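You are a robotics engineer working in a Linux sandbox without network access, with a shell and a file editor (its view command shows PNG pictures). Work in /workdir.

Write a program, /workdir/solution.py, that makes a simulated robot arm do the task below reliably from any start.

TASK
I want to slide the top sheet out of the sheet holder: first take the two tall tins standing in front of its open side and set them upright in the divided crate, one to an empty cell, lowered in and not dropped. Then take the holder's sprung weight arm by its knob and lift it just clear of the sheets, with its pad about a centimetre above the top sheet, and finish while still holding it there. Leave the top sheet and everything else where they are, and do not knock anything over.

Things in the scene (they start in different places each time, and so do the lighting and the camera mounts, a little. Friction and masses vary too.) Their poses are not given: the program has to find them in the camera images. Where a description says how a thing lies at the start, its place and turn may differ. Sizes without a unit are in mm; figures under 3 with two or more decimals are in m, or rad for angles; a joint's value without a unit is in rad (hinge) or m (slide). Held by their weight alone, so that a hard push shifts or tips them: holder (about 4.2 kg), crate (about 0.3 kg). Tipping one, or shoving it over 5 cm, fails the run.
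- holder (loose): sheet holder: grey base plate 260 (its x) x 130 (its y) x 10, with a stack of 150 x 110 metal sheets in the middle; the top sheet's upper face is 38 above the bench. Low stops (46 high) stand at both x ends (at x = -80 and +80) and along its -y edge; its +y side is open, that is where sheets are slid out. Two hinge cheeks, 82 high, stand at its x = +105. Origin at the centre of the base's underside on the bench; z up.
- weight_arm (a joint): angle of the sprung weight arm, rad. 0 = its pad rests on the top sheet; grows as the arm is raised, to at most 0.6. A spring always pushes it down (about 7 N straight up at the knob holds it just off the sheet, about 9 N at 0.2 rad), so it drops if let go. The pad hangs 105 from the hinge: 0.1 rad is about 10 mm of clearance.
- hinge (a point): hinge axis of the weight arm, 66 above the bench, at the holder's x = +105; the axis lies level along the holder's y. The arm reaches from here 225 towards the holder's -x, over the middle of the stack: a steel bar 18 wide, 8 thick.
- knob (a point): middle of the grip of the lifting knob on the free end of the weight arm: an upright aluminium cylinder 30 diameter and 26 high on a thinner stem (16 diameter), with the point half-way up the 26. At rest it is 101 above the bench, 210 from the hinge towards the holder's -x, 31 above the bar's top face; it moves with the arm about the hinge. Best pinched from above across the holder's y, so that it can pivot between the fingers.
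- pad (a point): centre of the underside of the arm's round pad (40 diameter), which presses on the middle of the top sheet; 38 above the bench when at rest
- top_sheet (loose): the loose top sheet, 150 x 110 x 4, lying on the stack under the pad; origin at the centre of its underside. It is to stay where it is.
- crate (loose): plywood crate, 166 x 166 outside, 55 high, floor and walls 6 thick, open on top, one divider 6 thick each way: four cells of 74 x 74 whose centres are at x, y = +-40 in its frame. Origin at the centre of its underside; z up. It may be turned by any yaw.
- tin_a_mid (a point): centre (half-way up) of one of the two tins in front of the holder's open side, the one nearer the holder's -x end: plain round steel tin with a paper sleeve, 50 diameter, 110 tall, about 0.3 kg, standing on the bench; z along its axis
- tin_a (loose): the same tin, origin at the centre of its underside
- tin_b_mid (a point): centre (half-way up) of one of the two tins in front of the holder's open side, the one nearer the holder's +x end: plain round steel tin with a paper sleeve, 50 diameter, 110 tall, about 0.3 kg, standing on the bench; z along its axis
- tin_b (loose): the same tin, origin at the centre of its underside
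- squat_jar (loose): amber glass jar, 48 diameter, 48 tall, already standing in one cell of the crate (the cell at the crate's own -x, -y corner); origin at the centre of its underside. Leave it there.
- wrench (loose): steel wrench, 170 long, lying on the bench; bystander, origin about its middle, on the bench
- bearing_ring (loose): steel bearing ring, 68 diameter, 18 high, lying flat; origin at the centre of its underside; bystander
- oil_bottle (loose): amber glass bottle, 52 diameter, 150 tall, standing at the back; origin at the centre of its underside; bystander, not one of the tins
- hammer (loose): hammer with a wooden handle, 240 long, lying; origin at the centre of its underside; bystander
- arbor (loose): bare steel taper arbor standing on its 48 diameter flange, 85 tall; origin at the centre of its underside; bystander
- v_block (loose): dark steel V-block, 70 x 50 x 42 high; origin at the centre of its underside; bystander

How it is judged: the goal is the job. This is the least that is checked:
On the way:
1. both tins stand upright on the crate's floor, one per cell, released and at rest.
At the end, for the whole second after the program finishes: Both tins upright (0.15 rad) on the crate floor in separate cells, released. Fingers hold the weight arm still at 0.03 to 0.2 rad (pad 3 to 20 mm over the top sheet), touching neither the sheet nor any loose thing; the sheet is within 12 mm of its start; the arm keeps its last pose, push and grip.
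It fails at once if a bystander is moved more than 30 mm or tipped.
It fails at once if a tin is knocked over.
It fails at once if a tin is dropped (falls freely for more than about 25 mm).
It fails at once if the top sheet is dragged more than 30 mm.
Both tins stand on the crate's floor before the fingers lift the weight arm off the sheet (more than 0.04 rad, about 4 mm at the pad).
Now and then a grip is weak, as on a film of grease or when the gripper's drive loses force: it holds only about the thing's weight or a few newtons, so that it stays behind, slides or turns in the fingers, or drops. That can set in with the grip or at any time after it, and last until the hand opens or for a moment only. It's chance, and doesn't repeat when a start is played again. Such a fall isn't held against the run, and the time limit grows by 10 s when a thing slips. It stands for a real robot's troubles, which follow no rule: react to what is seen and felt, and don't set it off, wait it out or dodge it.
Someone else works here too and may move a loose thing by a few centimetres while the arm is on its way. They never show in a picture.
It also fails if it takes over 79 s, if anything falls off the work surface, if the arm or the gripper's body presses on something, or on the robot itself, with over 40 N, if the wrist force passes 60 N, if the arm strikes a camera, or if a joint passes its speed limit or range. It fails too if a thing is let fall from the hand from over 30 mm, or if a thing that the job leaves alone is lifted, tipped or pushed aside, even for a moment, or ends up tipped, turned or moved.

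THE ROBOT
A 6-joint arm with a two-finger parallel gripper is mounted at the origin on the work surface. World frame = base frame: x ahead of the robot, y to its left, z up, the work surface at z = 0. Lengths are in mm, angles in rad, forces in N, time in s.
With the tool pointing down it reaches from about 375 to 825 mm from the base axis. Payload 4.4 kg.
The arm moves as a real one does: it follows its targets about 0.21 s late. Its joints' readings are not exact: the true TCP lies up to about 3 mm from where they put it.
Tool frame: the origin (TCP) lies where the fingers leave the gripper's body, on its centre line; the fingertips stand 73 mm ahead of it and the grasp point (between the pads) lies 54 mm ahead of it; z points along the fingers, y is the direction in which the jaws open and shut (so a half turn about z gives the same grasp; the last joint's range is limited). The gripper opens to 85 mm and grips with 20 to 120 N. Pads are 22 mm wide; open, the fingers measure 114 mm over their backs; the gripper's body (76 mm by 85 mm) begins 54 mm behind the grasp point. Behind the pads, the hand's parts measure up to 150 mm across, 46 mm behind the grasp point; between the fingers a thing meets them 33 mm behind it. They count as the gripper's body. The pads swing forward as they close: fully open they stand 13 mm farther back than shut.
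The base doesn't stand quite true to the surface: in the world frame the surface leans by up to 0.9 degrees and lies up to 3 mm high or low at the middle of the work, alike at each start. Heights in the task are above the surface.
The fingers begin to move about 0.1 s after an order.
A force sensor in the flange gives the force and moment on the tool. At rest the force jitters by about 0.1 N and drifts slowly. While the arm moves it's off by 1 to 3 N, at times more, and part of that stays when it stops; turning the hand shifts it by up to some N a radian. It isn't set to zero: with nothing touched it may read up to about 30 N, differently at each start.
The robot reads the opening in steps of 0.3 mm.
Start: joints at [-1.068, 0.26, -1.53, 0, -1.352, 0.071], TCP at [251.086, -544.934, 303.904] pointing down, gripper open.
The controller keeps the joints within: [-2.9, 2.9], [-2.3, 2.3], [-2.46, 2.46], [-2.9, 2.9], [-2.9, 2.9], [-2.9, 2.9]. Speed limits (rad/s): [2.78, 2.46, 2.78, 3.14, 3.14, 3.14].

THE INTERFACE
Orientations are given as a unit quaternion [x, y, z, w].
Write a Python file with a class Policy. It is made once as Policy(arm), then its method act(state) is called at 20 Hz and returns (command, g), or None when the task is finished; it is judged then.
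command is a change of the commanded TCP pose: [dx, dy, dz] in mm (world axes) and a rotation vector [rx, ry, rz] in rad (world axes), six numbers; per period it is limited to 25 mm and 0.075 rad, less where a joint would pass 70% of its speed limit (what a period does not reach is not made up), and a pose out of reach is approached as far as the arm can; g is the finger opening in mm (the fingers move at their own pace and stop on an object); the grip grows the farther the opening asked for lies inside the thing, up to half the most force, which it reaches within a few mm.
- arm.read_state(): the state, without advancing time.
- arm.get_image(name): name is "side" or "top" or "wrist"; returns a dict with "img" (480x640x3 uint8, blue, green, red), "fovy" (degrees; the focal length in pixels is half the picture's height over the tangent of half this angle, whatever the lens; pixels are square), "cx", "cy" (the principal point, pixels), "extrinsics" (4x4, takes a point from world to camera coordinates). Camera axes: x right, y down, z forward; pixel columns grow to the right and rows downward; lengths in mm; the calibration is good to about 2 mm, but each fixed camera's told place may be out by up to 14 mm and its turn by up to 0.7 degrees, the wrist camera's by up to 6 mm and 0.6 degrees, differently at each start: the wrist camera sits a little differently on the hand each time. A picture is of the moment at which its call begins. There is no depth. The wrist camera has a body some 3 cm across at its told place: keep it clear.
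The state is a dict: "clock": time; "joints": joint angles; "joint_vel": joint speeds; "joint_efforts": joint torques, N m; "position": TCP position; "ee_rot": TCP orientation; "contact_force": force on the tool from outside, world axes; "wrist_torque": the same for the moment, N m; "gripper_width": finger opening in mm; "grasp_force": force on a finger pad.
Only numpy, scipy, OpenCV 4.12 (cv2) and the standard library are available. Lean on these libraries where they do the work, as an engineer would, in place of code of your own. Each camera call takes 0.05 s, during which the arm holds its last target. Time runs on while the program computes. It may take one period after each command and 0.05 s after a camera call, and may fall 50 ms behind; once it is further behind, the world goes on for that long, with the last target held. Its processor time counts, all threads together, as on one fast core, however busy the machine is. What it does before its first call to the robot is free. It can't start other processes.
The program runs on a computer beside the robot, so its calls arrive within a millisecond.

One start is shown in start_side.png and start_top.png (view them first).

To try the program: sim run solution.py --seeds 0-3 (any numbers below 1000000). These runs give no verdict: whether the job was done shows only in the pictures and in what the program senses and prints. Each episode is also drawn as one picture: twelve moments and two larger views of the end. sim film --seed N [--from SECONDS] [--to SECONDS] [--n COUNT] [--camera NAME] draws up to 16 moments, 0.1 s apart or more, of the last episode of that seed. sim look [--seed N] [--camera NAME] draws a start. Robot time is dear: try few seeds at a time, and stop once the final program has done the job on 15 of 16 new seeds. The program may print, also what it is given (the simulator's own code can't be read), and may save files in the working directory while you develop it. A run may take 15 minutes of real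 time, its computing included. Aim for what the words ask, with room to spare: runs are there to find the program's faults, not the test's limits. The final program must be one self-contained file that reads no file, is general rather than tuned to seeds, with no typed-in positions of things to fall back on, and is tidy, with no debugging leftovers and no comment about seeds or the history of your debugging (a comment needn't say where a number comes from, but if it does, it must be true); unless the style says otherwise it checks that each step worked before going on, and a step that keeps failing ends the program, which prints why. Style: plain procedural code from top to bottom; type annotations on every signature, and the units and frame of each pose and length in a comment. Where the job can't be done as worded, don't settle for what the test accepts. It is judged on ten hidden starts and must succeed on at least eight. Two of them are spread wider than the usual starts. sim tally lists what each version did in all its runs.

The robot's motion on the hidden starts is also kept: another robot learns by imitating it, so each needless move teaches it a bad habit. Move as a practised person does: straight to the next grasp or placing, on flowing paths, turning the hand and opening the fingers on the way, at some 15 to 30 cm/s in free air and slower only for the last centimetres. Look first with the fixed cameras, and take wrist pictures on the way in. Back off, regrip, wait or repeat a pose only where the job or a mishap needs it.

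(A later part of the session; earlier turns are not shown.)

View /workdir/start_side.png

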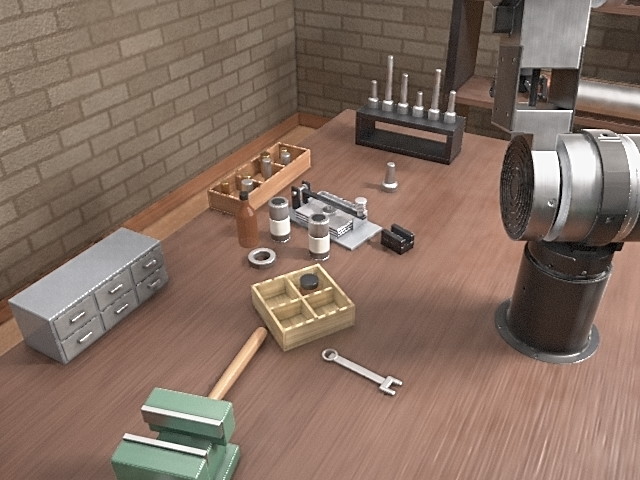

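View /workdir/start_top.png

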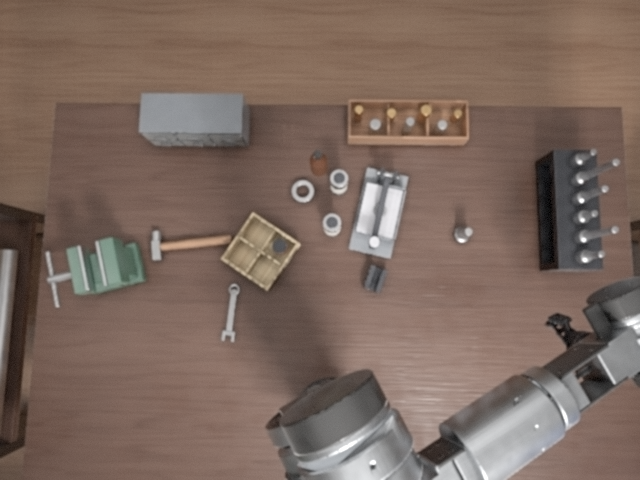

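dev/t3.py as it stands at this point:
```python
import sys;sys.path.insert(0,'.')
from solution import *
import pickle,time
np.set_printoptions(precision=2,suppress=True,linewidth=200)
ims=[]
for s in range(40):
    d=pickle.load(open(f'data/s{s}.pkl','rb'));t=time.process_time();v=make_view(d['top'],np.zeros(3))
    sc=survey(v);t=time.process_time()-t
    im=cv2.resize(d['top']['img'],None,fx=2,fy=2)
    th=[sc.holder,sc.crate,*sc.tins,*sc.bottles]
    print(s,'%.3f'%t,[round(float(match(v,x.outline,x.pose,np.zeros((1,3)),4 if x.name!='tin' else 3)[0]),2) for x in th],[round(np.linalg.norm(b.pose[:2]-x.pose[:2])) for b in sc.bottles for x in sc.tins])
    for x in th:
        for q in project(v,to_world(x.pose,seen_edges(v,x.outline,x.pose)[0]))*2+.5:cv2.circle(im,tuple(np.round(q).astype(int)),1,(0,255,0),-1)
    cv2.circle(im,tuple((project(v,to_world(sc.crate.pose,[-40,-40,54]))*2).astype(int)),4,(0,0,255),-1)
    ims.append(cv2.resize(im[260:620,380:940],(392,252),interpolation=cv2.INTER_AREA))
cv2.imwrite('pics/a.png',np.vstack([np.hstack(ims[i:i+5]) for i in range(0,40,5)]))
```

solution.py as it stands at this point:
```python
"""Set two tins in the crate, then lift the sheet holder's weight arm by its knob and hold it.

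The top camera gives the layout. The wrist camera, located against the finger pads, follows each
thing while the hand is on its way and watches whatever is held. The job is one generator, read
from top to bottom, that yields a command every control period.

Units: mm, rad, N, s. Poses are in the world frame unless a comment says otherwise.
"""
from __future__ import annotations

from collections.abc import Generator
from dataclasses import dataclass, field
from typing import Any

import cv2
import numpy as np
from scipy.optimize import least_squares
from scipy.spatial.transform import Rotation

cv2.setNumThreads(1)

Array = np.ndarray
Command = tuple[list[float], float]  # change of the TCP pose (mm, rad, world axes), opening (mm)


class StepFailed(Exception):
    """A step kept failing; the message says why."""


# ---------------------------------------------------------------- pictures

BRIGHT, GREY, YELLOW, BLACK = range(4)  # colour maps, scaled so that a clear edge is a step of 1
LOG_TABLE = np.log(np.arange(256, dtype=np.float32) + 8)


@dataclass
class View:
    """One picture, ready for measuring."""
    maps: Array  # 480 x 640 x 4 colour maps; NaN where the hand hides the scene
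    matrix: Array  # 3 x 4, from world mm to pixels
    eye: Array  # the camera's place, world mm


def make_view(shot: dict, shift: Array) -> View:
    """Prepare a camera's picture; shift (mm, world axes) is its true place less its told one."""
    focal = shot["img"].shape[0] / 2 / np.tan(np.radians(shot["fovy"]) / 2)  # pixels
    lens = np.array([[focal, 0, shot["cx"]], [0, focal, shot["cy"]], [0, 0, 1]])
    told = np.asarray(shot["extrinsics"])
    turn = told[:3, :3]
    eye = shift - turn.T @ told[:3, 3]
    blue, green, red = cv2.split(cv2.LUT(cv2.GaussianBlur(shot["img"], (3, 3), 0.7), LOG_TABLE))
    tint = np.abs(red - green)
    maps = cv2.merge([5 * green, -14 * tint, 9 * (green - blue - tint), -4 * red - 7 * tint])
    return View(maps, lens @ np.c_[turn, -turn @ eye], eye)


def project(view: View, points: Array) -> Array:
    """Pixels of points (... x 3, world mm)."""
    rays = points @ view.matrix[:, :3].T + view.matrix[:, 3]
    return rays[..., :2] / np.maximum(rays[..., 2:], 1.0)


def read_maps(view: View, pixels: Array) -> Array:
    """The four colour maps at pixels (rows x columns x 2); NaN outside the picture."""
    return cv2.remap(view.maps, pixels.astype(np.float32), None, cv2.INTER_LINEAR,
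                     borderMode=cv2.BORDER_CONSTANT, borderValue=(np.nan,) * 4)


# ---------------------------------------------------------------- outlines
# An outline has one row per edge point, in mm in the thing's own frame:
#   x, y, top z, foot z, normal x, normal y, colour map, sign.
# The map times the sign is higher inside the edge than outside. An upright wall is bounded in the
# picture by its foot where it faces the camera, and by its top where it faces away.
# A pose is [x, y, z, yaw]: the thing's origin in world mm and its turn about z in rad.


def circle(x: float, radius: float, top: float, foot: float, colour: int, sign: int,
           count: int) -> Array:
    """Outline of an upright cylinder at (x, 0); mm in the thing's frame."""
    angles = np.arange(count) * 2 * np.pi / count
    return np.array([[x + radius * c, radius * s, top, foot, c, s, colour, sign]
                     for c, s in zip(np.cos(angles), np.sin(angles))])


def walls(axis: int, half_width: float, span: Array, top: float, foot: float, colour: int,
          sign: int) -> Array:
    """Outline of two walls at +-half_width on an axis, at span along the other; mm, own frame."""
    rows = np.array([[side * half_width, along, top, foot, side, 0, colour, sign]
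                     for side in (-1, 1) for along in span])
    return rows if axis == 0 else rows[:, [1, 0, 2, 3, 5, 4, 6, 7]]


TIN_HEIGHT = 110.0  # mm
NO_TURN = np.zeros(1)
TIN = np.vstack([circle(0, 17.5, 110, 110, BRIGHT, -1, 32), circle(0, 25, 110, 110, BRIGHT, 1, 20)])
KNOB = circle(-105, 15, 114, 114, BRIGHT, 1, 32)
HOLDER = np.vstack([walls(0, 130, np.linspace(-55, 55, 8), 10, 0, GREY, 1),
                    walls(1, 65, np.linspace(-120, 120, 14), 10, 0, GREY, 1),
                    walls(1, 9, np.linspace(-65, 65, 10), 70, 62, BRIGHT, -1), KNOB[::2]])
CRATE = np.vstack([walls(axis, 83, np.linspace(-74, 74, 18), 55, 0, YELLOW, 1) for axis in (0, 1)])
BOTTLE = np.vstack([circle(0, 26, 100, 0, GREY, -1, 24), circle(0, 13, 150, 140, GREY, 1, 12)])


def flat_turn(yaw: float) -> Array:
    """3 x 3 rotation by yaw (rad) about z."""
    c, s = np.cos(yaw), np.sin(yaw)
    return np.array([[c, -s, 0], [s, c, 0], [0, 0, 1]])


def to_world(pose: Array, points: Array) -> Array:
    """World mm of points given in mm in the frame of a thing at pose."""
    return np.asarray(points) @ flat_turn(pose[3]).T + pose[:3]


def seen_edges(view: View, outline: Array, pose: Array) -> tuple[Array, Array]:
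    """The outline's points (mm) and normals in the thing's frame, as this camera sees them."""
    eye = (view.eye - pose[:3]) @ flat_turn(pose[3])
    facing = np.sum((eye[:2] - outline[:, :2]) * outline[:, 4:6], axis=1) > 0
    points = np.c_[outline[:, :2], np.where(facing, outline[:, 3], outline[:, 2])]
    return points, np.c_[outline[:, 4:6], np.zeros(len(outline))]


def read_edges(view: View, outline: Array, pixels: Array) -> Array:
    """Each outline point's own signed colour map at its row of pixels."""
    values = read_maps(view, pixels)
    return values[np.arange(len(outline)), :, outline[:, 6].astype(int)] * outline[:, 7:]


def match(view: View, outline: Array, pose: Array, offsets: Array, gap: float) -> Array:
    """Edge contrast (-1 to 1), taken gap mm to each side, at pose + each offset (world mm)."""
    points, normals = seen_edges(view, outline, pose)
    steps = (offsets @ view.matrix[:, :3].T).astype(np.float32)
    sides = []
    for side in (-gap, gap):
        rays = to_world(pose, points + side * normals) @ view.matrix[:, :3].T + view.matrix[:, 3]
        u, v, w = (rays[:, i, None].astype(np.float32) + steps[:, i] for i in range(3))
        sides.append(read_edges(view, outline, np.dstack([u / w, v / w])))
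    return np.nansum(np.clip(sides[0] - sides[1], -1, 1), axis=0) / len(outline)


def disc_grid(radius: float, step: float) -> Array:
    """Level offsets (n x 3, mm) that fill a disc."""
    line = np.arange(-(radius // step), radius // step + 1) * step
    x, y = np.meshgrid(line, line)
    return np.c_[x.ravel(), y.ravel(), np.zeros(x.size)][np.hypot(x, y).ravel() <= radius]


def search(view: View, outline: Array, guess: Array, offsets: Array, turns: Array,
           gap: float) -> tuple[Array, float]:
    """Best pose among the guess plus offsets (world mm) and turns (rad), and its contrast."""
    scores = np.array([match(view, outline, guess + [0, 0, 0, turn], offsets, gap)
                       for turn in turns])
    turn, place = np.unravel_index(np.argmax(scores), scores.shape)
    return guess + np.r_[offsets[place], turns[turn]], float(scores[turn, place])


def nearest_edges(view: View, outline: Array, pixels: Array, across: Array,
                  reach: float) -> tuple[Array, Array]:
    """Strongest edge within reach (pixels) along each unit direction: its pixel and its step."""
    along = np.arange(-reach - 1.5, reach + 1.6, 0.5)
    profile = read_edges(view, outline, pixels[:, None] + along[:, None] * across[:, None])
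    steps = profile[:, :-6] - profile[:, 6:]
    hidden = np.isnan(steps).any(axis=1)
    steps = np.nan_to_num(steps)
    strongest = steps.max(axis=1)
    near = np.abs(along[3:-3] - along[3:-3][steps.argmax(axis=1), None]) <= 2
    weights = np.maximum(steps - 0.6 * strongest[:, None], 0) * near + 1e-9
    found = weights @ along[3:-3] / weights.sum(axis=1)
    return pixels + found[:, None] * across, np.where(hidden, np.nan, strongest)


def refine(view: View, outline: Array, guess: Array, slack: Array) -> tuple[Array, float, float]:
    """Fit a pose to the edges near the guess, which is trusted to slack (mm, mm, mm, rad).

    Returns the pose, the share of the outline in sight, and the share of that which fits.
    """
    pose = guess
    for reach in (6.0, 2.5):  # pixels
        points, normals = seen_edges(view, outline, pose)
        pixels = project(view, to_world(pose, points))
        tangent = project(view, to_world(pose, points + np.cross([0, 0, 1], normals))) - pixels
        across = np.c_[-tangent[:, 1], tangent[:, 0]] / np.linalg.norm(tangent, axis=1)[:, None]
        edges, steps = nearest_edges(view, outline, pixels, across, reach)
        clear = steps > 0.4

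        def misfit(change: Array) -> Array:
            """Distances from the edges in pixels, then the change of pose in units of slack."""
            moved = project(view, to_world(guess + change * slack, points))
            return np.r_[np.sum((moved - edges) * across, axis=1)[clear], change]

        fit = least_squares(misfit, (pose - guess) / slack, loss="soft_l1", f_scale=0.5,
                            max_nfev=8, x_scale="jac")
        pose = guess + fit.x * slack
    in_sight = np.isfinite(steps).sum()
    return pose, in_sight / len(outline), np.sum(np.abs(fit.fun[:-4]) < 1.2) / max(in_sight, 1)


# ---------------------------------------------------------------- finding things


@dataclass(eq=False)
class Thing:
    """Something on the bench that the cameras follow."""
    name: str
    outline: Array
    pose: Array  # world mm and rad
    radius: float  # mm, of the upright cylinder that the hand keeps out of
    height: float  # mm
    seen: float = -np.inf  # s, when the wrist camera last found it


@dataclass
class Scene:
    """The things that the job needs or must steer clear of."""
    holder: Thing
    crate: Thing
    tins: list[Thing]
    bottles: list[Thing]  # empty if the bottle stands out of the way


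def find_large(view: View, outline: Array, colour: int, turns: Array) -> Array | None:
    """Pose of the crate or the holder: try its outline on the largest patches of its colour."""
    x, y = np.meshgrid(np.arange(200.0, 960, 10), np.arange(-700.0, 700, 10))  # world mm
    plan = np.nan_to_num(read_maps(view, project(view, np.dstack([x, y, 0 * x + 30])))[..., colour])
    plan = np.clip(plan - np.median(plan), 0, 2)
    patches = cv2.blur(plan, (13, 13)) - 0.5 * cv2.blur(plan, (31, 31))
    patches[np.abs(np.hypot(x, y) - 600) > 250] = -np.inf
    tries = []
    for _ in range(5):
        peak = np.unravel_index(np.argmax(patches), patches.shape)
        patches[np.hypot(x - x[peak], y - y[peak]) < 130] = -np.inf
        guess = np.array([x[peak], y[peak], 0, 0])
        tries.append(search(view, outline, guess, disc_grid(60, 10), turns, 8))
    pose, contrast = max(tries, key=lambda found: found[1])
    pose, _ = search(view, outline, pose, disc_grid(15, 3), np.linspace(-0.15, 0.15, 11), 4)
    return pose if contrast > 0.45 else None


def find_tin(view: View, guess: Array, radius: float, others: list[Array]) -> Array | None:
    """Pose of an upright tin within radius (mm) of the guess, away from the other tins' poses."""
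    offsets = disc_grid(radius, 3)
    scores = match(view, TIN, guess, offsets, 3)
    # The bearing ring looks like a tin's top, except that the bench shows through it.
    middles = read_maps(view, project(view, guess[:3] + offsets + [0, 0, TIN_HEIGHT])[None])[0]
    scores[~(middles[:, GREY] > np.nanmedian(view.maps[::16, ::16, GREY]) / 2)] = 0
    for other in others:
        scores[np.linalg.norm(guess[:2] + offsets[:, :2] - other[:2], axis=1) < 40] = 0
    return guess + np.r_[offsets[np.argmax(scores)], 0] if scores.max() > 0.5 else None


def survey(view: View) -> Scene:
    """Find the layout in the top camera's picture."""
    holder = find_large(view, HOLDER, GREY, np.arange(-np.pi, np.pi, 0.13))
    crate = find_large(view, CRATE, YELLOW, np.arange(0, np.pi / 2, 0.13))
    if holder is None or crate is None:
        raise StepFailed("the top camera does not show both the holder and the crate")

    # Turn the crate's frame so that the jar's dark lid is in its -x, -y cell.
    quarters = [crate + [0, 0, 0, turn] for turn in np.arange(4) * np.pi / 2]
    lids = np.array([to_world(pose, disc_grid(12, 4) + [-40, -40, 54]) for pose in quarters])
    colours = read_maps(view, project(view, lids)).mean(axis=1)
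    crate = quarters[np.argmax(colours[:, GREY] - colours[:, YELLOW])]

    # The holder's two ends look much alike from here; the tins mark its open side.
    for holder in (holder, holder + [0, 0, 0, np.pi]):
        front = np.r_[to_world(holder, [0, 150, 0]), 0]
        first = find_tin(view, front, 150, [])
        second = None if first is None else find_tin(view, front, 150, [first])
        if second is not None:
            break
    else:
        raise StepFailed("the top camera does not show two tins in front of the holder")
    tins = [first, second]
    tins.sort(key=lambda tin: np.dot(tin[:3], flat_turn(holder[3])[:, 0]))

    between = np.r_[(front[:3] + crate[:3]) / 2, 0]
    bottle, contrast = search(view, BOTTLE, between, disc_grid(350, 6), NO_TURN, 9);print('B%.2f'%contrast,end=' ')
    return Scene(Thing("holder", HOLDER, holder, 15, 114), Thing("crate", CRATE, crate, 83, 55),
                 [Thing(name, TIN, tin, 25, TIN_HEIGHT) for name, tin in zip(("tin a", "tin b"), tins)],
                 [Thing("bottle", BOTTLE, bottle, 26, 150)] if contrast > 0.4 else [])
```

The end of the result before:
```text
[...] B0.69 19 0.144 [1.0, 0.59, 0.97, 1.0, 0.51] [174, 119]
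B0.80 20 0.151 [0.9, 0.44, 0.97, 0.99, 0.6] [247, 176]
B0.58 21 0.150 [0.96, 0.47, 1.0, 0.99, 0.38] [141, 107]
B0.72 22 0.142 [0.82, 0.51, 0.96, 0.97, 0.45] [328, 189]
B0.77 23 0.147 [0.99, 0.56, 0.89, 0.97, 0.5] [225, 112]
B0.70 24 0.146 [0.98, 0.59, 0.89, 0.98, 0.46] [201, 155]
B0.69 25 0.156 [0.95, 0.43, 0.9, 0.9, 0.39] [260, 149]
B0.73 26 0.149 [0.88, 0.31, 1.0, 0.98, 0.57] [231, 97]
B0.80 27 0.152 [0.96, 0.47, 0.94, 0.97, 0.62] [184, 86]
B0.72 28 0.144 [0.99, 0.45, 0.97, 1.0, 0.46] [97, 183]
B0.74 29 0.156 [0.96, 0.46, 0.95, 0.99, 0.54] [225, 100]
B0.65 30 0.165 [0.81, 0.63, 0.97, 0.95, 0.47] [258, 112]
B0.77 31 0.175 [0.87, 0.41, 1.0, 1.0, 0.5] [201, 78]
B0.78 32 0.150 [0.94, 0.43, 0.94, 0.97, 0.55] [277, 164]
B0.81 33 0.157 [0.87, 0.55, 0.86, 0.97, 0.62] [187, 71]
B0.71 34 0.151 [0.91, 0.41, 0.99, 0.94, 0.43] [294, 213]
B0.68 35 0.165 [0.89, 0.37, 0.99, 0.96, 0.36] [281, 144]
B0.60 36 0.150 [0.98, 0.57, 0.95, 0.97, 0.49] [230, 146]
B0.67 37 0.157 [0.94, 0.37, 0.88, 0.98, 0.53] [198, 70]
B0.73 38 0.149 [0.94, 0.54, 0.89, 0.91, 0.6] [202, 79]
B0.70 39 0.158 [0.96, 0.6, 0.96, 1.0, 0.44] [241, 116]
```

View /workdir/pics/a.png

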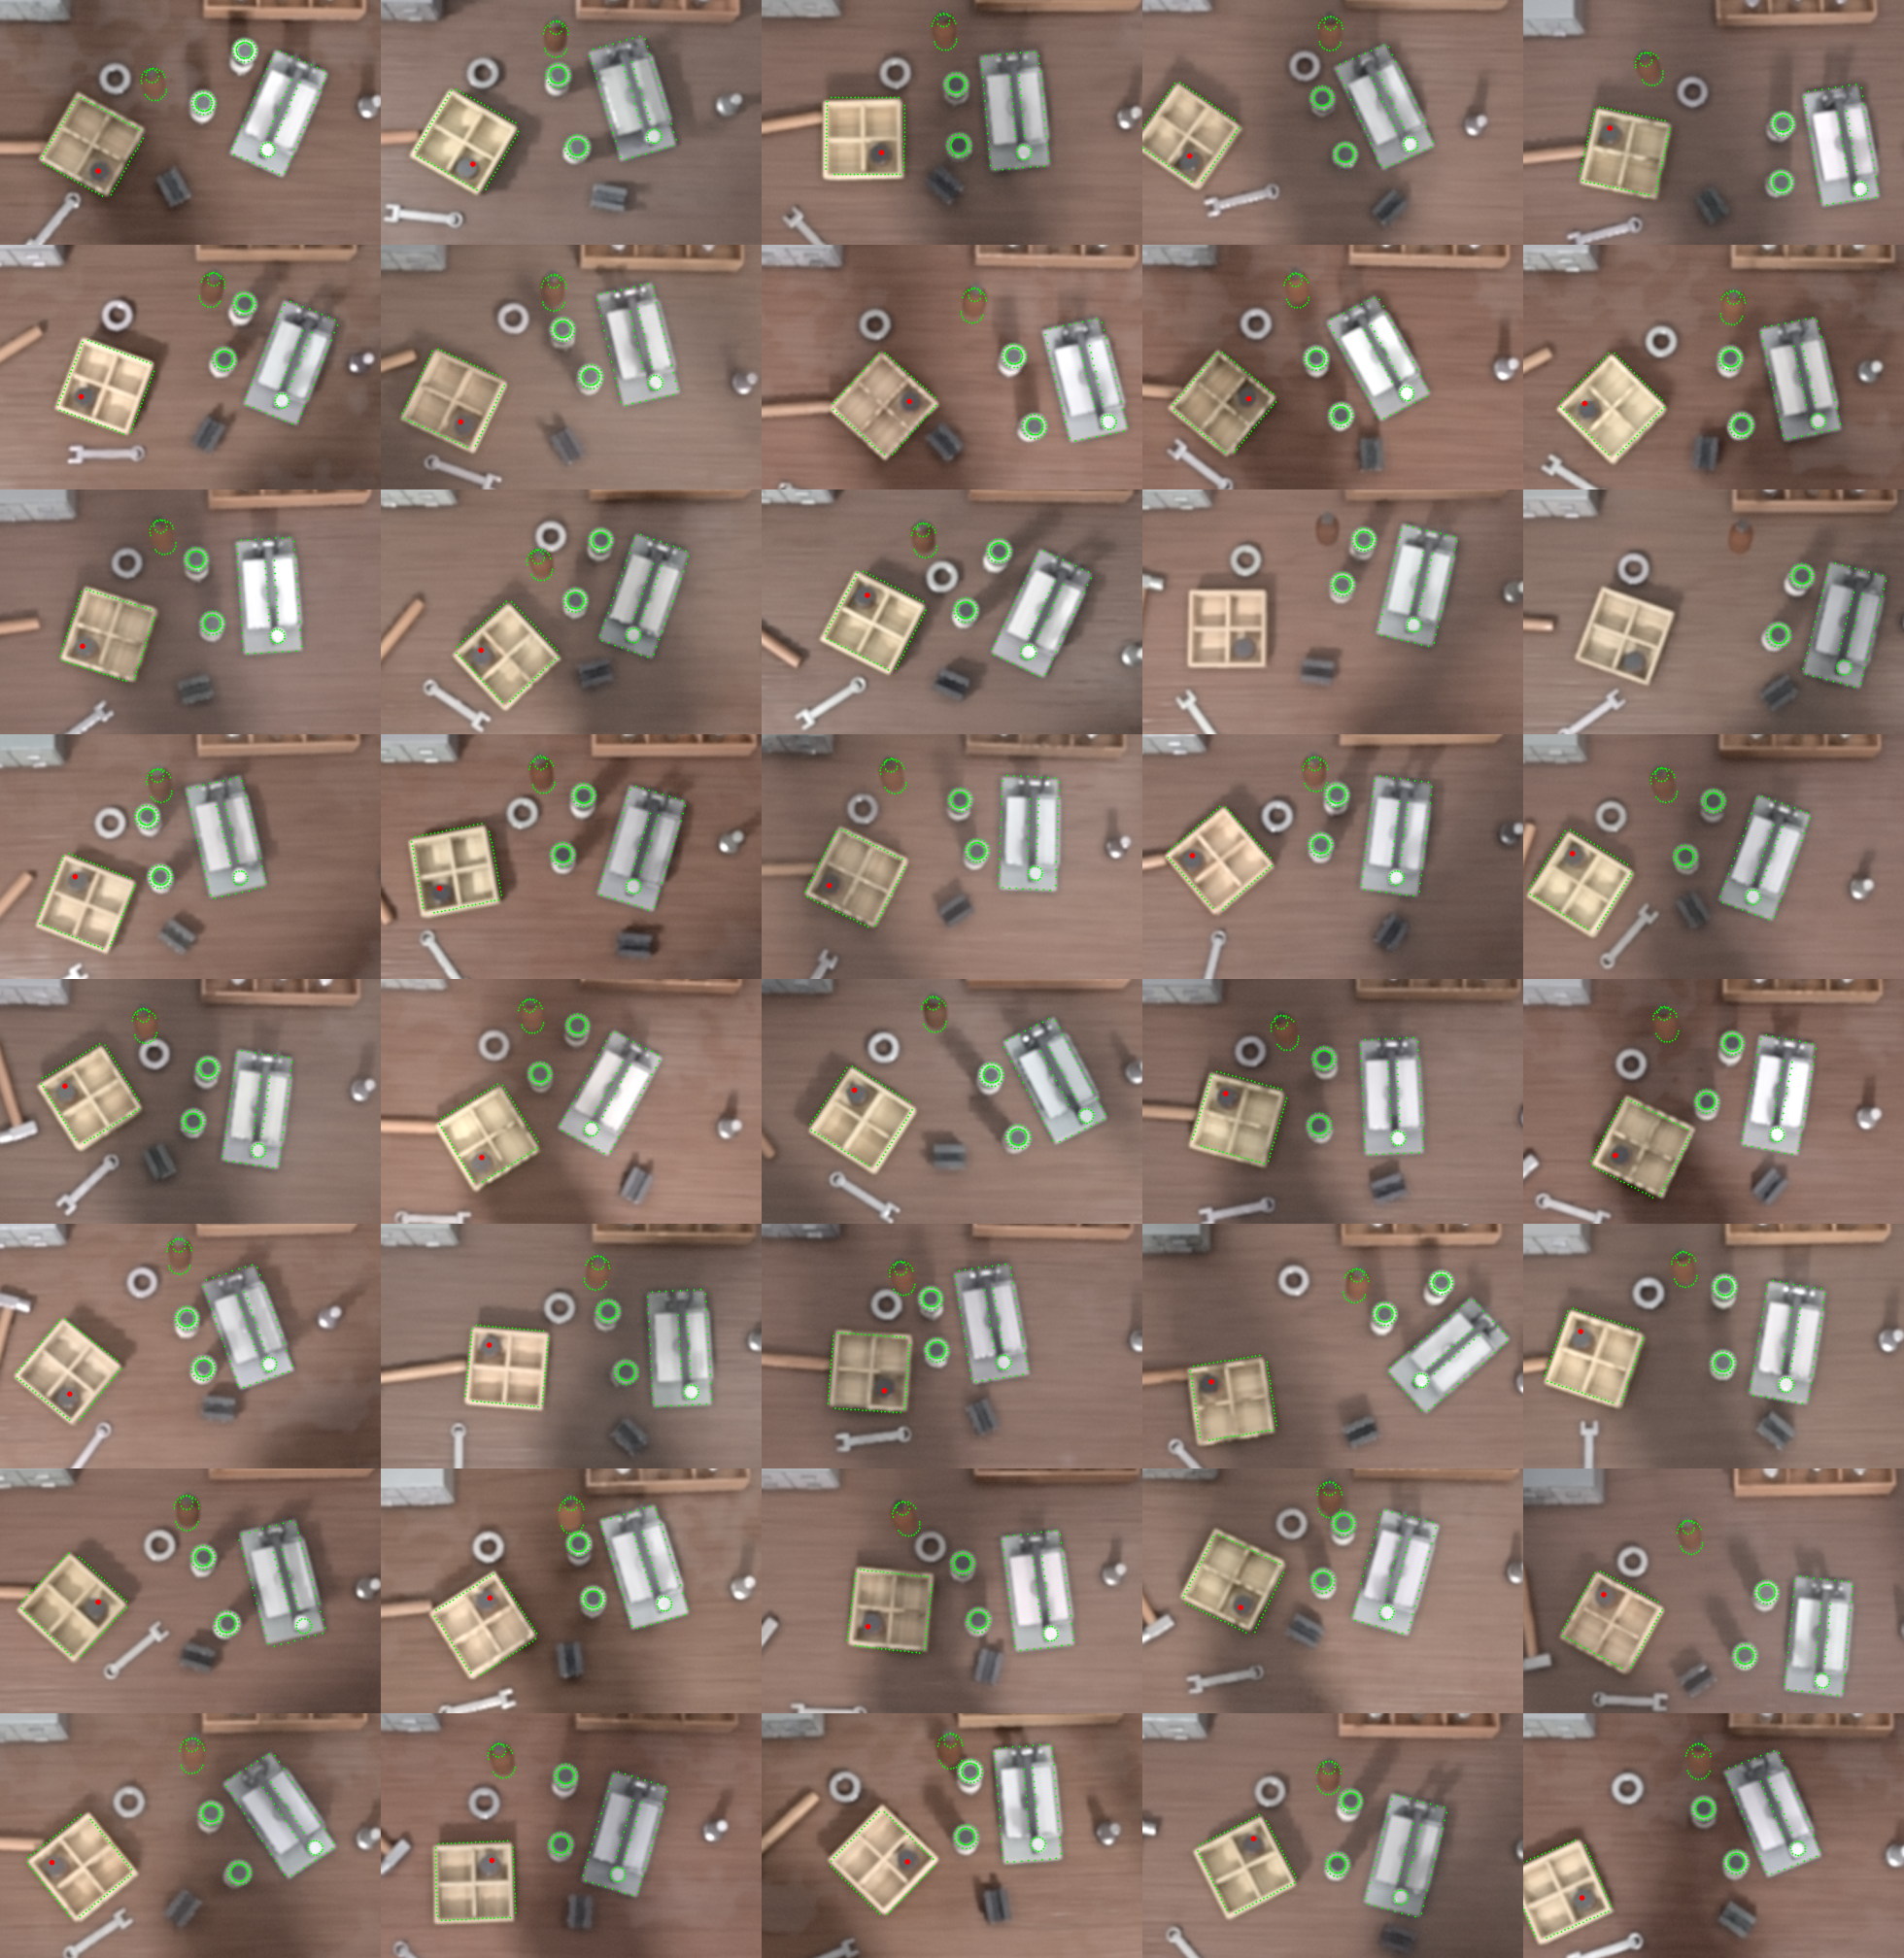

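```bash
cd /workdir; cat > dev/t4.py <<'E'
import sys;sys.path.insert(0,'.')
from solution import *
import pickle,time
np.set_printoptions(precision=2,suppress=True,linewidth=200)
ims=[]
for s in (13,14,26):
    d=pickle.load(open(f'data/s{s}.pkl','rb'));v=make_view(d['top'],np.zeros(3))
    print(survey(v).crate.pose)
    ims.append(np.hstack([d['top']['img'],cv2.cvtColor(np.clip(128+v.maps[...,2]*60,0,255).astype(np.uint8),cv2.COLOR_GRAY2BGR)]))
cv2.imwrite('pics/a.png',np.vstack(ims))
E
python3 dev/t4.py
```

View /workdir/pics/a.png

```text
B0.45 [440.   717.     0.     3.43]
B0.55 [423.  710.    0.    3.4]
B0.73 [509.   153.     0.     3.06]
```

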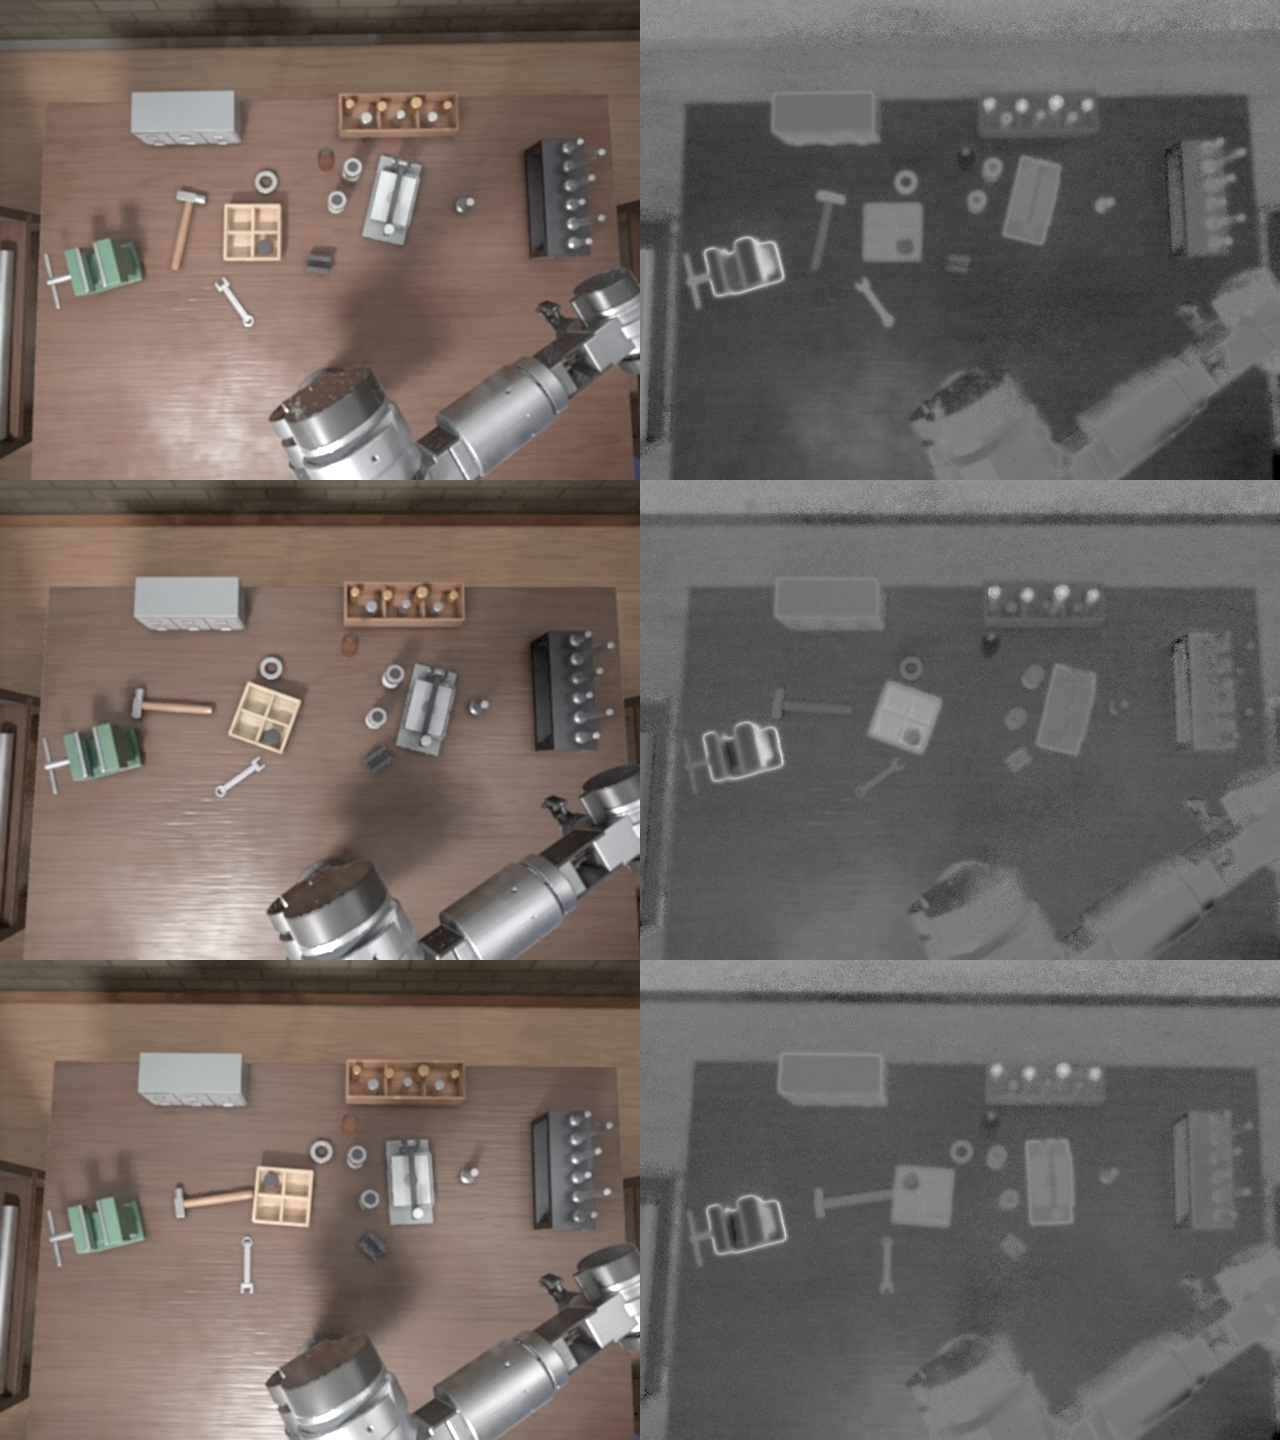

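```bash
cd /workdir; python3 - <<'E'
s=open('dev/mid.py').read()
s=s.replace('''    maps = cv2.merge([5 * green, -14 * tint, 9 * (green - blue - tint), -4 * red - 7 * tint])
''','''    yellow = green - blue - np.maximum(tint, 4 * (green - red) + 0.1)
    maps = cv2.merge([5 * green, -14 * tint, 11 * yellow, -4 * red - 7 * tint])
''')
s=s.replace('''CRATE = np.vstack([walls(axis, 83, np.linspace(-74, 74, 18), 55, 0, YELLOW, 1) for axis in (0, 1)])
''','''CRATE = np.vstack([walls(axis, 83, np.linspace(-74, 74, count), 55, foot, colour, 1)
                   for axis in (0, 1) for count, foot, colour in ((14, 0, YELLOW), (6, 55, BRIGHT))])
''')
s=s.replace('''GREY, 1, 12)])
''','''GREY, 1, 12)])
# The tips of the open finger pads, about the TCP with z up.
PADS = np.vstack([walls(1, 42.8, np.linspace(-7, 9, 9), -60, -60, BLACK, -1),
                  [[11, side * y, -60, -60, 1, 0, BLACK, 1]
                   for side in (-1, 1) for y in np.linspace(44, 48, 6)]])
''')
open('dev/mid.py','w').write(s)
s=open('dev/tail.py').read()
s=s.replace("np.arange(-700.0, 700, 10)","np.arange(-580.0, 580, 10)").replace(";print('B%.2f'%contrast,end=' ')","").replace("np.arange(-np.pi, np.pi, 0.13)","np.arange(-np.pi, np.pi, 0.13)")
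s+='''

# ---------------------------------------------------------------- the arm
# A hand pose is [x, y, z, yaw, pitch]: the grasp point in world mm, the heading of the tool's x
# axis in rad, and the turn about the jaws' axis in rad (0 with the fingers pointing down).

PERIOD = 0.05  # s
GRASP_AHEAD = 54.0  # mm from the TCP to the grasp point
WIDE_OPEN = 85.0  # mm
SPEED = 250.0  # mm/s in free air
ACCELERATION = 650.0  # mm/s^2
TURN_LEVER = 300.0  # mm of travel that take as long as one rad of turn
PICTURE_GAP = 0.25  # s between wrist pictures
TRAVEL_HEIGHT = 185.0  # mm, world; the empty hand passes over everything
ATTEMPTS = 4


@dataclass
class Robot:
    """The arm, and what has been asked of it."""
    arm: Any
    state: dict
    target: Array  # commanded hand pose
    velocity: Array = field(default_factory=lambda: np.zeros(5))  # of the target, mm/s and rad/s
    opening: float = WIDE_OPEN  # mm, commanded
    camera_shift: Array = field(default_factory=lambda: np.zeros(3))  # mm, tool frame
    stepped: float = 0.0  # s, time of the last command
    looked: float = -np.inf  # s, time of the last wrist picture


def wrap(angle: float, period: float) -> float:
    """The angle (rad) moved by whole periods to lie nearest zero."""
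    return (angle + period / 2) % period - period / 2


def hand_turn(pose: Array) -> Rotation:
    """World orientation of the tool frame at a hand pose."""
    return Rotation.from_euler("ZYX", [pose[3], pose[4], np.pi])


def hand_pose(state: dict) -> Array:
    """The hand pose that the joints report."""
    turn = Rotation.from_quat(state["ee_rot"])
    return np.r_[state["position"] + turn.apply([0, 0, GRASP_AHEAD]), turn.as_euler("ZYX")[:2]]


def command(robot: Robot, pose: Array) -> Command:
    """Move the commanded hand pose to pose."""
    before, after = hand_turn(robot.target), hand_turn(pose)
    ahead = [0, 0, GRASP_AHEAD]
    shift = pose[:3] - after.apply(ahead) - robot.target[:3] + before.apply(ahead)
    robot.target = pose
    robot.stepped = robot.arm.read_state()["clock"]
    return [*shift, *(after * before.inv()).as_rotvec()], robot.opening


def steer(robot: Robot, goal: Array, climb: float = SPEED) -> Command:
    """One smooth step towards a hand pose, at no more than climb mm/s up or down."""
    elapsed = np.clip(robot.arm.read_state()["clock"] - robot.stepped, PERIOD, 2 * PERIOD)
    step = np.zeros(5)
    for axes, scale, top in (([0, 1], 1, SPEED), ([2], 1, climb), ([3, 4], TURN_LEVER, SPEED)):
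        error = (goal - robot.target)[axes] * scale
        distance = np.linalg.norm(error) + 1e-9
        braking = np.sqrt(1.6 * ACCELERATION * distance + 40.0 ** 2) - 40.0
        change = error / distance * min(top, braking, distance / elapsed) - robot.velocity[axes] * scale
        change *= min(1.0, ACCELERATION * elapsed / (np.linalg.norm(change) + 1e-9))
        robot.velocity[axes] += change / scale
        step[axes] = robot.velocity[axes] * elapsed
    # Stay inside the controller's limits per period, so that no part of a step is lost.
    load = (np.linalg.norm(step[:3]) + GRASP_AHEAD * abs(step[4])) / 24.9, np.hypot(*step[3:]) / 0.074
    return command(robot, robot.target + step / max(1.0, *load))


def over_and_down(robot: Robot, goal: Array, cruise: float, hover: float) -> Array:
    """The hand pose to head for now, on a way up to cruise, across, and down through hover.

    Both are heights of the grasp point in world mm; below hover the hand is lined up with the goal.
    """
    here = robot.target
    away = np.linalg.norm(goal[:2] - here[:2]) + 60 * np.linalg.norm(goal[3:] - here[3:])  # mm
    way = goal.copy()
    if away > 45:
        way[2] = max(cruise, min(here[2], cruise + 0.25 * (away - 45)))
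    elif away > (4 if here[2] > hover - 3 else 8):
        way[2] = max(hover, goal[2])
    else:
        return way
    if here[2] < way[2] - (45 if away > 45 else 12):
        way[[0, 1, 3, 4]] = here[[0, 1, 3, 4]]
    return way


def arrived(robot: Robot, goal: Array, level: float, height: float) -> bool:
    """Whether the hand itself is within level and height (mm) of a hand pose."""
    error = hand_pose(robot.state) - goal
    return np.hypot(*error[:2]) < level and abs(error[2]) < height


def ticks(robot: Robot, seconds: float) -> Generator[float, None, None]:
    """Count control periods for a time; yields the seconds gone."""
    start = robot.state["clock"]
    while robot.state["clock"] - start < seconds:
        yield robot.state["clock"] - start


def grip(robot: Robot, size: float) -> Generator[Command, None, bool]:
    """Close on something of a size (mm) across; tell whether it is held firmly."""
    robot.opening = size - 12
    goal = robot.target
    for _ in ticks(robot, 1.2):
        yield steer(robot, goal)
        if robot.state["grasp_force"] > 30:
            return abs(robot.state["gripper_width"] - size) < 6
    return False


def release(robot: Robot, opening: float) -> Generator[Command, None, None]:
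    """Open the fingers to an opening (mm), and wait until they have let go."""
    free = min(robot.state["gripper_width"] + 8, opening - 2)  # mm
    robot.opening = opening
    goal = robot.target
    for _ in ticks(robot, 2.0):
        yield steer(robot, goal)
        if robot.state["gripper_width"] > free:
            return
    raise StepFailed("the fingers do not open")


# ---------------------------------------------------------------- the wrist camera


def locate_wrist_camera(robot: Robot) -> None:
    """Correct the wrist camera's told place by where it sees the open finger pads."""
    for _ in range(ATTEMPTS):
        state = robot.arm.read_state()
        view = make_view(robot.arm.get_image("wrist"), np.zeros(3))
        told = np.r_[state["position"], hand_pose(state)[3]]
        offsets = np.vstack([disc_grid(10, 1) + [0, 0, z] for z in range(-6, 7, 2)])
        pose, _ = search(view, PADS, told, offsets, NO_TURN, 1)
        pose, _, fits = refine(view, PADS, pose, np.array([5, 5, 5, 0.005]))
        if fits > 0.7:
            robot.camera_shift = Rotation.from_quat(state["ee_rot"]).inv().apply((told - pose)[:3])
            return
    raise StepFailed("the wrist camera does not show the finger pads")


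def hide(view: View, points: Array) -> None:
    """Blank the part of a view that a convex body with these corners (world mm) covers."""
    cv2.fillConvexPoly(view.maps, cv2.convexHull(project(view, points).astype(np.int32)),
                       (np.nan,) * 4)


def look(robot: Robot) -> tuple[View, Array]:
    """A wrist picture with the hand blanked out, and the hand pose at which it was taken."""
    state = robot.arm.read_state()
    turn = Rotation.from_quat(state["ee_rot"])
    view = make_view(robot.arm.get_image("wrist"), turn.apply(robot.camera_shift))
    robot.looked = state["clock"]
    half = state["gripper_width"] / 2
    tip = 74 - 13 * (half / 42.5) ** 3
    parts = [[[x, y, z] for x in (-40, 36) for y in (-45, 45) for z in (-20, 0)]]  # mm, tool frame
    for side in (-1, 1):
        parts.append([[x, side * y, z] for x in (-12, 12) for y, z in
                      ((half - 1, tip), (half + 12, tip), (half - 1, 20), (half + 20, 20))])
        parts.append([[x, side * y, z] for x in (-21, 21) for y, z in
                      ((half - 1, tip - 35), (half + 35, tip - 40), (8, 0), (78, 0))])
    for part in parts:
        hide(view, state["position"] + turn.apply(part))
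    return view, hand_pose(state)


def picture_due(robot: Robot) -> bool:
    """Whether it is time for the next wrist picture."""
    return robot.state["clock"] - robot.looked > PICTURE_GAP - PERIOD / 2


def follow(robot: Robot, view: View, thing: Thing, scene: Scene, radius: float = 70) -> None:
    """Update a thing's pose from a wrist view, if it shows within radius (mm) of where it was."""
    turn_slack = 0.001
    if thing in scene.tins:
        pose = find_tin(view, thing.pose, radius, [t.pose for t in scene.tins if t is not thing])
    elif thing in scene.bottles:
        pose, contrast = search(view, BOTTLE, thing.pose, disc_grid(radius, 4), NO_TURN, 4)
        thing.pose = pose if contrast > 0.6 else thing.pose
        return
    else:
        turn_slack = 0.1
        turns = np.linspace(-0.4, 0.4, 11)
        pose, _ = search(view, thing.outline, thing.pose, disc_grid(radius, 6), turns, 5)
        pose, _ = search(view, thing.outline, pose, disc_grid(7, 1.5), turns / 6, 2)
    if pose is None:
        return
    pose, in_sight, fits = refine(view, thing.outline, pose, np.array([10, 10, 3, turn_slack]))
    LOG(robot, 'follow', thing.name, pose, in_sight, fits)
    if in_sight > 0.45 and fits > 0.55:
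        thing.pose, thing.seen = pose, robot.looked


def find_held(view: View, outline: Array, expected: Array) -> Array | None:
    """Pose of a held thing, which may have slid down from its expected pose."""
    offsets = np.vstack([disc_grid(6, 2) + [0, 0, z] for z in np.arange(6, -46, -2)])
    pose, _ = search(view, outline, expected, offsets, NO_TURN, 1.5)
    pose, in_sight, fits = refine(view, outline, pose, np.array([5, 5, 5, 0.001]))
    LOG(None, 'held', pose - expected, in_sight, fits)
    return pose if in_sight > 0.3 and fits > 0.5 else None


# ---------------------------------------------------------------- the tins

TIN_GRIP = 85.0  # mm from a tin's underside to the grasp point


def obstacles(scene: Scene, tin: Thing) -> list[tuple[Array, float, float]]:
    """Tall things other than the tin: place (x, y, world mm), radius and top (mm)."""
    tall = [(t.pose[:2], t.radius, t.pose[2] + t.height)
            for t in scene.tins + scene.bottles if t is not tin]
    return tall + [(to_world(scene.holder.pose, [x, 0, 0])[:2], radius, top)
                   for x, radius, top in ((-105, 15, 114), (105, 35, 82))]


def knob_yaw(holder: Thing) -> float:
    """The hand's yaw (rad) with its jaws across the holder and its camera away from the base."""
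    bearing = np.arctan2(holder.pose[1], holder.pose[0])
    return bearing + wrap(holder.pose[3] - bearing, np.pi)


def roomy_yaw(scene: Scene, tin: Thing, place: Array, liked: float) -> float:
    """The yaw (rad) nearest the liked one that leaves the open fingers room at place (world mm)."""
    yaws = liked + np.linspace(-1.5, 1.5, 61)
    jaws = np.c_[-np.sin(yaws), np.cos(yaws)]
    cost = 8 * np.abs(yaws - liked)
    cost[np.abs(yaws - np.arctan2(place[1], place[0])) > 2.3] = np.inf  # the last joint's range
    for centre, radius, _ in obstacles(scene, tin):
        to = centre - place[:2]
        room = np.linalg.norm(to - np.clip(jaws @ to, -55, 55)[:, None] * jaws, axis=1) - radius - 18
        cost += np.maximum(30 - room, 0) ** 2 / 10
    return float(yaws[np.argmin(cost)])


def carry_height(scene: Scene, tin: Thing, start: Array, end: Array) -> float:
    """Height (world mm) for the tin's underside on a straight way from start to end (world mm)."""
    way = end[:2] - start[:2]
    length = np.linalg.norm(way) + 1e-9
    height = scene.crate.pose[2] + scene.crate.height
    for centre, radius, top in obstacles(scene, tin):
        along = np.dot(centre - start[:2], way) / length
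        aside = np.linalg.norm(centre - start[:2] - way * min(along / length, 1))
        if along > 0 and aside < radius + (60 if top > 130 else 45):
            height = max(height, top)
    return height + 28


def reach_tin(robot: Robot, scene: Scene, tin: Thing) -> Generator[Command, None, bool]:
    """Bring the open fingers down around a standing tin, following it on the way."""
    robot.opening = WIDE_OPEN
    liked = knob_yaw(scene.holder)
    yaw = roomy_yaw(scene, tin, tin.pose, liked)
    for _ in ticks(robot, 7.0):
        hover = tin.pose[2] + TIN_HEIGHT + 22
        if picture_due(robot) and np.linalg.norm(robot.target[:2] - tin.pose[:2]) < 260:
            view, _ = look(robot)
            for thing in [tin] + [t for t in scene.tins + scene.bottles if t is not tin]:
                follow(robot, view, thing, scene)
            if robot.target[2] > hover + 20:
                yaw = roomy_yaw(scene, tin, tin.pose, liked)
        goal = np.r_[tin.pose[:3] + [0, 0, TIN_GRIP], yaw, 0]
        if robot.state["clock"] - tin.seen > 3 * PICTURE_GAP and robot.target[2] > hover - 3:
            goal[2] = TRAVEL_HEIGHT
        elif arrived(robot, goal, 2.5, 4):
            return True
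        yield steer(robot, over_and_down(robot, goal, TRAVEL_HEIGHT, hover))
    return False


def carry_tin(robot: Robot, scene: Scene, tin: Thing, cell: Array) -> Generator[Command, None, bool]:
    """Carry the gripped tin to a cell (mm, crate frame) and lower it until it stands."""
    hand = hand_pose(robot.state)
    hang = np.array([0, 0, tin.pose[2] - hand[2]])  # mm from grasp point to tin, in the hand's yaw
    yaw = roomy_yaw(scene, tin, to_world(scene.crate.pose, cell), hand[3])
    forces = []  # N, upwards, while the tin hangs free
    for _ in ticks(robot, 9.0):
        if robot.state["gripper_width"] < 44:
            return False
        height = hand_pose(robot.state)[2] + hang[2] - to_world(scene.crate.pose, cell)[2]
        inside = height < 40 and np.linalg.norm(robot.target[:2] - to_world(scene.crate.pose, cell)[:2]) < 15
        if picture_due(robot) and not (inside and height < 25):
            view, hand = look(robot)
            held = find_held(view, TIN, np.r_[to_world(hand, hang), 0])
            if held is not None:
                hang = (held[:3] - hand[:3]) @ flat_turn(hand[3])
            tin.pose = np.r_[to_world(hand, hang), 0]
            hide(view, to_world(tin.pose, np.vstack([disc_grid(28, 4) + [0, 0, z] for z in (0, TIN_HEIGHT)])))
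            follow(robot, view, scene.crate, scene)
            LOG(robot, 'hang', hang)
        floor = to_world(scene.crate.pose, cell)
        goal = np.r_[floor - flat_turn(yaw) @ hang - [0, 0, 5], yaw, 0]
        hover = scene.crate.pose[2] + scene.crate.height + 12 - hang[2]
        cruise = carry_height(scene, tin, robot.target, floor) - hang[2]
        if robot.state["clock"] - scene.crate.seen > 3 * PICTURE_GAP and robot.target[2] > hover - 3:
            goal[2] = cruise
        force = robot.state["contact_force"][2]
        if inside and len(forces) > 4 and force > np.median(forces[-6:]) + 3:
            LOG(robot, 'touch', height, force - np.median(forces[-6:]))
            robot.velocity[:] = 0
            yield command(robot, np.r_[robot.target[:2], hand_pose(robot.state)[2], robot.target[3:]])
            tin.pose = np.r_[floor, 0]
            return True
        forces.append(force)
        way = over_and_down(robot, goal, cruise, hover)
        climb = SPEED if way[2] > robot.target[2] else 12 + 5 * max(robot.target[2] - goal[2] - 8, 0)
        yield steer(robot, way, min(climb, SPEED))
    return False


# ---------------------------------------------------------------- the weight arm

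KNOB_GRIP = np.array([-105.0, 0, 101])  # mm, holder frame
HINGE = np.array([105.0, 0, 66])  # mm, holder frame
LIFT_ANGLE = 0.1  # rad
KNOB_OPENING = 65.0  # mm


def reach_knob(robot: Robot, scene: Scene) -> Generator[Command, None, bool]:
    """Bring the open fingers down around the knob, following the holder on the way."""
    holder = scene.holder
    for _ in ticks(robot, 7.0):
        knob = to_world(holder.pose, KNOB_GRIP)
        hover = knob[2] + 42
        away = np.linalg.norm(robot.target[:2] - knob[:2])
        if robot.target[2] > TRAVEL_HEIGHT - 20 or away < 20:
            robot.opening = KNOB_OPENING
        if picture_due(robot) and away < 260:
            view, _ = look(robot)
            if robot.target[2] > hover - 3:
                follow(robot, view, holder, scene)
            pose, in_sight, fits = refine(view, KNOB, holder.pose, np.array([5, 5, 0.01, 0.0001]))
            LOG(robot, 'knob', pose - holder.pose, in_sight, fits)
            if in_sight > 0.7 and fits > 0.4 and away < 30:
                holder.pose = pose
        goal = np.r_[to_world(holder.pose, KNOB_GRIP), knob_yaw(holder), 0]
        if robot.state["clock"] - holder.seen > 3 * PICTURE_GAP and robot.target[2] > hover - 3:
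            goal[2] = TRAVEL_HEIGHT
        elif arrived(robot, goal, 1.5, 2.5):
            return True
        yield steer(robot, over_and_down(robot, goal, TRAVEL_HEIGHT, hover))
    return False


def lift_knob(robot: Robot, holder: Thing) -> Generator[Command, None, bool]:
    """Swing the gripped knob up about the hinge; tell whether it came up and stays up."""
    start = robot.target
    hinge = to_world(holder.pose, HINGE)
    axis = flat_turn(holder.pose[3])[:, 1]
    for gone in ticks(robot, 2.5):
        angle = LIFT_ANGLE * (1 - np.cos(np.pi * min(gone / 0.7, 1))) / 2
        swing = Rotation.from_rotvec(angle * axis)
        pitch = angle * np.cos(start[3] - holder.pose[3])
        if picture_due(robot):
            view, hand = look(robot)
            find_held(view, KNOB, holder.pose + np.r_[hand[:3] - start[:3], 0])
        yield command(robot, np.r_[hinge + swing.apply(start[:3] - hinge), start[3], pitch])
    return True


# ---------------------------------------------------------------- the job


def do_job(robot: Robot) -> Generator[Command, None, None]:
    """The whole job, as a stream of commands."""
    scene = survey(make_view(robot.arm.get_image("top"), np.zeros(3)))
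    locate_wrist_camera(robot)
    LOG(robot, 'shift', robot.camera_shift)

    # Two cells that share no wall, the farther one first, so that no tin passes over the other.
    cells = [np.array([40.0, -40, 6]), np.array([-40.0, 40, 6])]  # mm, crate frame
    cells.sort(key=lambda cell: -np.linalg.norm(to_world(scene.crate.pose, cell) - scene.tins[1].pose[:3]))
    for tin, cell in zip(scene.tins, cells):
        if not (yield from reach_tin(robot, scene, tin)):
            raise StepFailed("reach")
        if not (yield from grip(robot, 50)):
            raise StepFailed("grip")
        if not (yield from carry_tin(robot, scene, tin, cell)):
            for _ in ticks(robot, 1.5):
                yield steer(robot, robot.target)
            look(robot)
            raise StepFailed("carry")
        yield from release(robot, WIDE_OPEN)

    if not (yield from reach_knob(robot, scene)):
        raise StepFailed("reach knob")
    if not (yield from grip(robot, 30)):
        raise StepFailed("grip knob")
    yield from lift_knob(robot, scene.holder)


class Policy:
    """Feeds the job the robot's state and passes its commands on."""

    def __init__(self, arm: Any) -> None:
        state = arm.read_state()
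        self.robot = Robot(arm, state, hand_pose(state))
        self.job = do_job(self.robot)

    def act(self, state: dict) -> Command | None:
        """The next command, or None when the job is done or given up."""
        self.robot.state = state
        try:
            return next(self.job, None)
        except StepFailed as reason:
            print(f"Stopped: {reason}.")
            return None
'''
open('dev/tail.py','w').write(s)
E
cat dev/head.py dev/mid.py dev/tail.py > dev/src.py; rm dev/head.py dev/mid.py dev/tail.py solution.py
cat > dev/wrap.py <<'E'


import pickle, time as _time
np.set_printoptions(precision=2, suppress=True, linewidth=200)
_F = {}
def _put(*rec):
    if 'f' in _F:
        pickle.dump(rec, _F['f']); _F['f'].flush()
def LOG(robot, *a):
    _put('log', _F.get('t', 0), ' '.join('%.2f' % x if isinstance(x, float) else str(x) for x in a))
class _Arm:
    def __init__(s, arm): s.arm = arm
    def read_state(s): return s.arm.read_state()
    def get_image(s, n):
        st = s.arm.read_state(); v = s.arm.get_image(n)
        if 'f' not in _F:
            tag = '%d' % int(abs(v['extrinsics'][0][3]) * 1e4); print('TAG', tag)
            _F['f'] = open('/workdir/data/run_%s.pkl' % tag, 'wb')
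        _put('pic', st['clock'], n, v, st); return v
_P = Policy
class Policy(_P):
    def __init__(s, arm): _P.__init__(s, _Arm(arm))
    def act(s, st):
        _F['t'] = st['clock']; t = _time.process_time()
        r = _P.act(s, st)
        _put('st', st['clock'], st, s.robot.target.copy(), s.robot.opening, _time.process_time() - t)
        return r
E
cat > dev/go.sh <<'E'
#!/bin/bash
cd /workdir; cat dev/src.py dev/wrap.py > dev/run.py
[ -n "$2" ] && cat $2 >> dev/run.py
sim run dev/run.py --seeds $1 > /tmp/o 2>&1
awk '/^seed [0-9]+:/{s=$2} /TAG/{print s,$2}' /tmp/o | tr -d : | while read s t; do mv data/run_$t.pkl data/r$s.pkl; done
grep -v "TAG\|printed:" /tmp/o
E
chmod +x dev/go.sh
cat > dev/show.py <<'E'
import pickle,sys,numpy as np
from scipy.spatial.transform import Rotation as R
np.set_printoptions(precision=1,suppress=True,linewidth=200)
def load(s):
    f=open(f'/workdir/data/r{s}.pkl','rb');o=[]
    try:
        while 1:o.append(pickle.load(f))
    except (EOFError,pickle.UnpicklingError):return o
if __name__=='__main__':
  a,b=(float(sys.argv[3]),float(sys.argv[4])) if len(sys.argv)>3 else (0,999)
  for r in load(sys.argv[1]):
    if not a<=r[1]<=b:continue
    if r[0]=='log' and 'l' in sys.argv[2]:print('%.2f    '%r[1],r[2])
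    if r[0]=='st' and 's' in sys.argv[2]:
        st=r[2];print('%.2f'%r[1],r[3]*[1,1,1,57.3,57.3],st['position']+R.from_quat(st['ee_rot']).apply([0,0,54]),'F',st['contact_force'],'w %.1f/%.0f gf %.1f cpu %.0f'%(st['gripper_width'],r[4],st['grasp_force'],r[5]*1e3))
E
sed -i 's/from solution import/from run import/; s/insert(0,.\..)/insert(0,"dev")/' dev/t3.py
cat dev/src.py dev/wrap.py > dev/run.py; OMP_NUM_THREADS=1 python3 dev/t3.py | awk '{print $1,$4,$(NF-1),$NF}' | paste - - - -; dev/go.sh 0; python3 dev/show.py 0 ls
```

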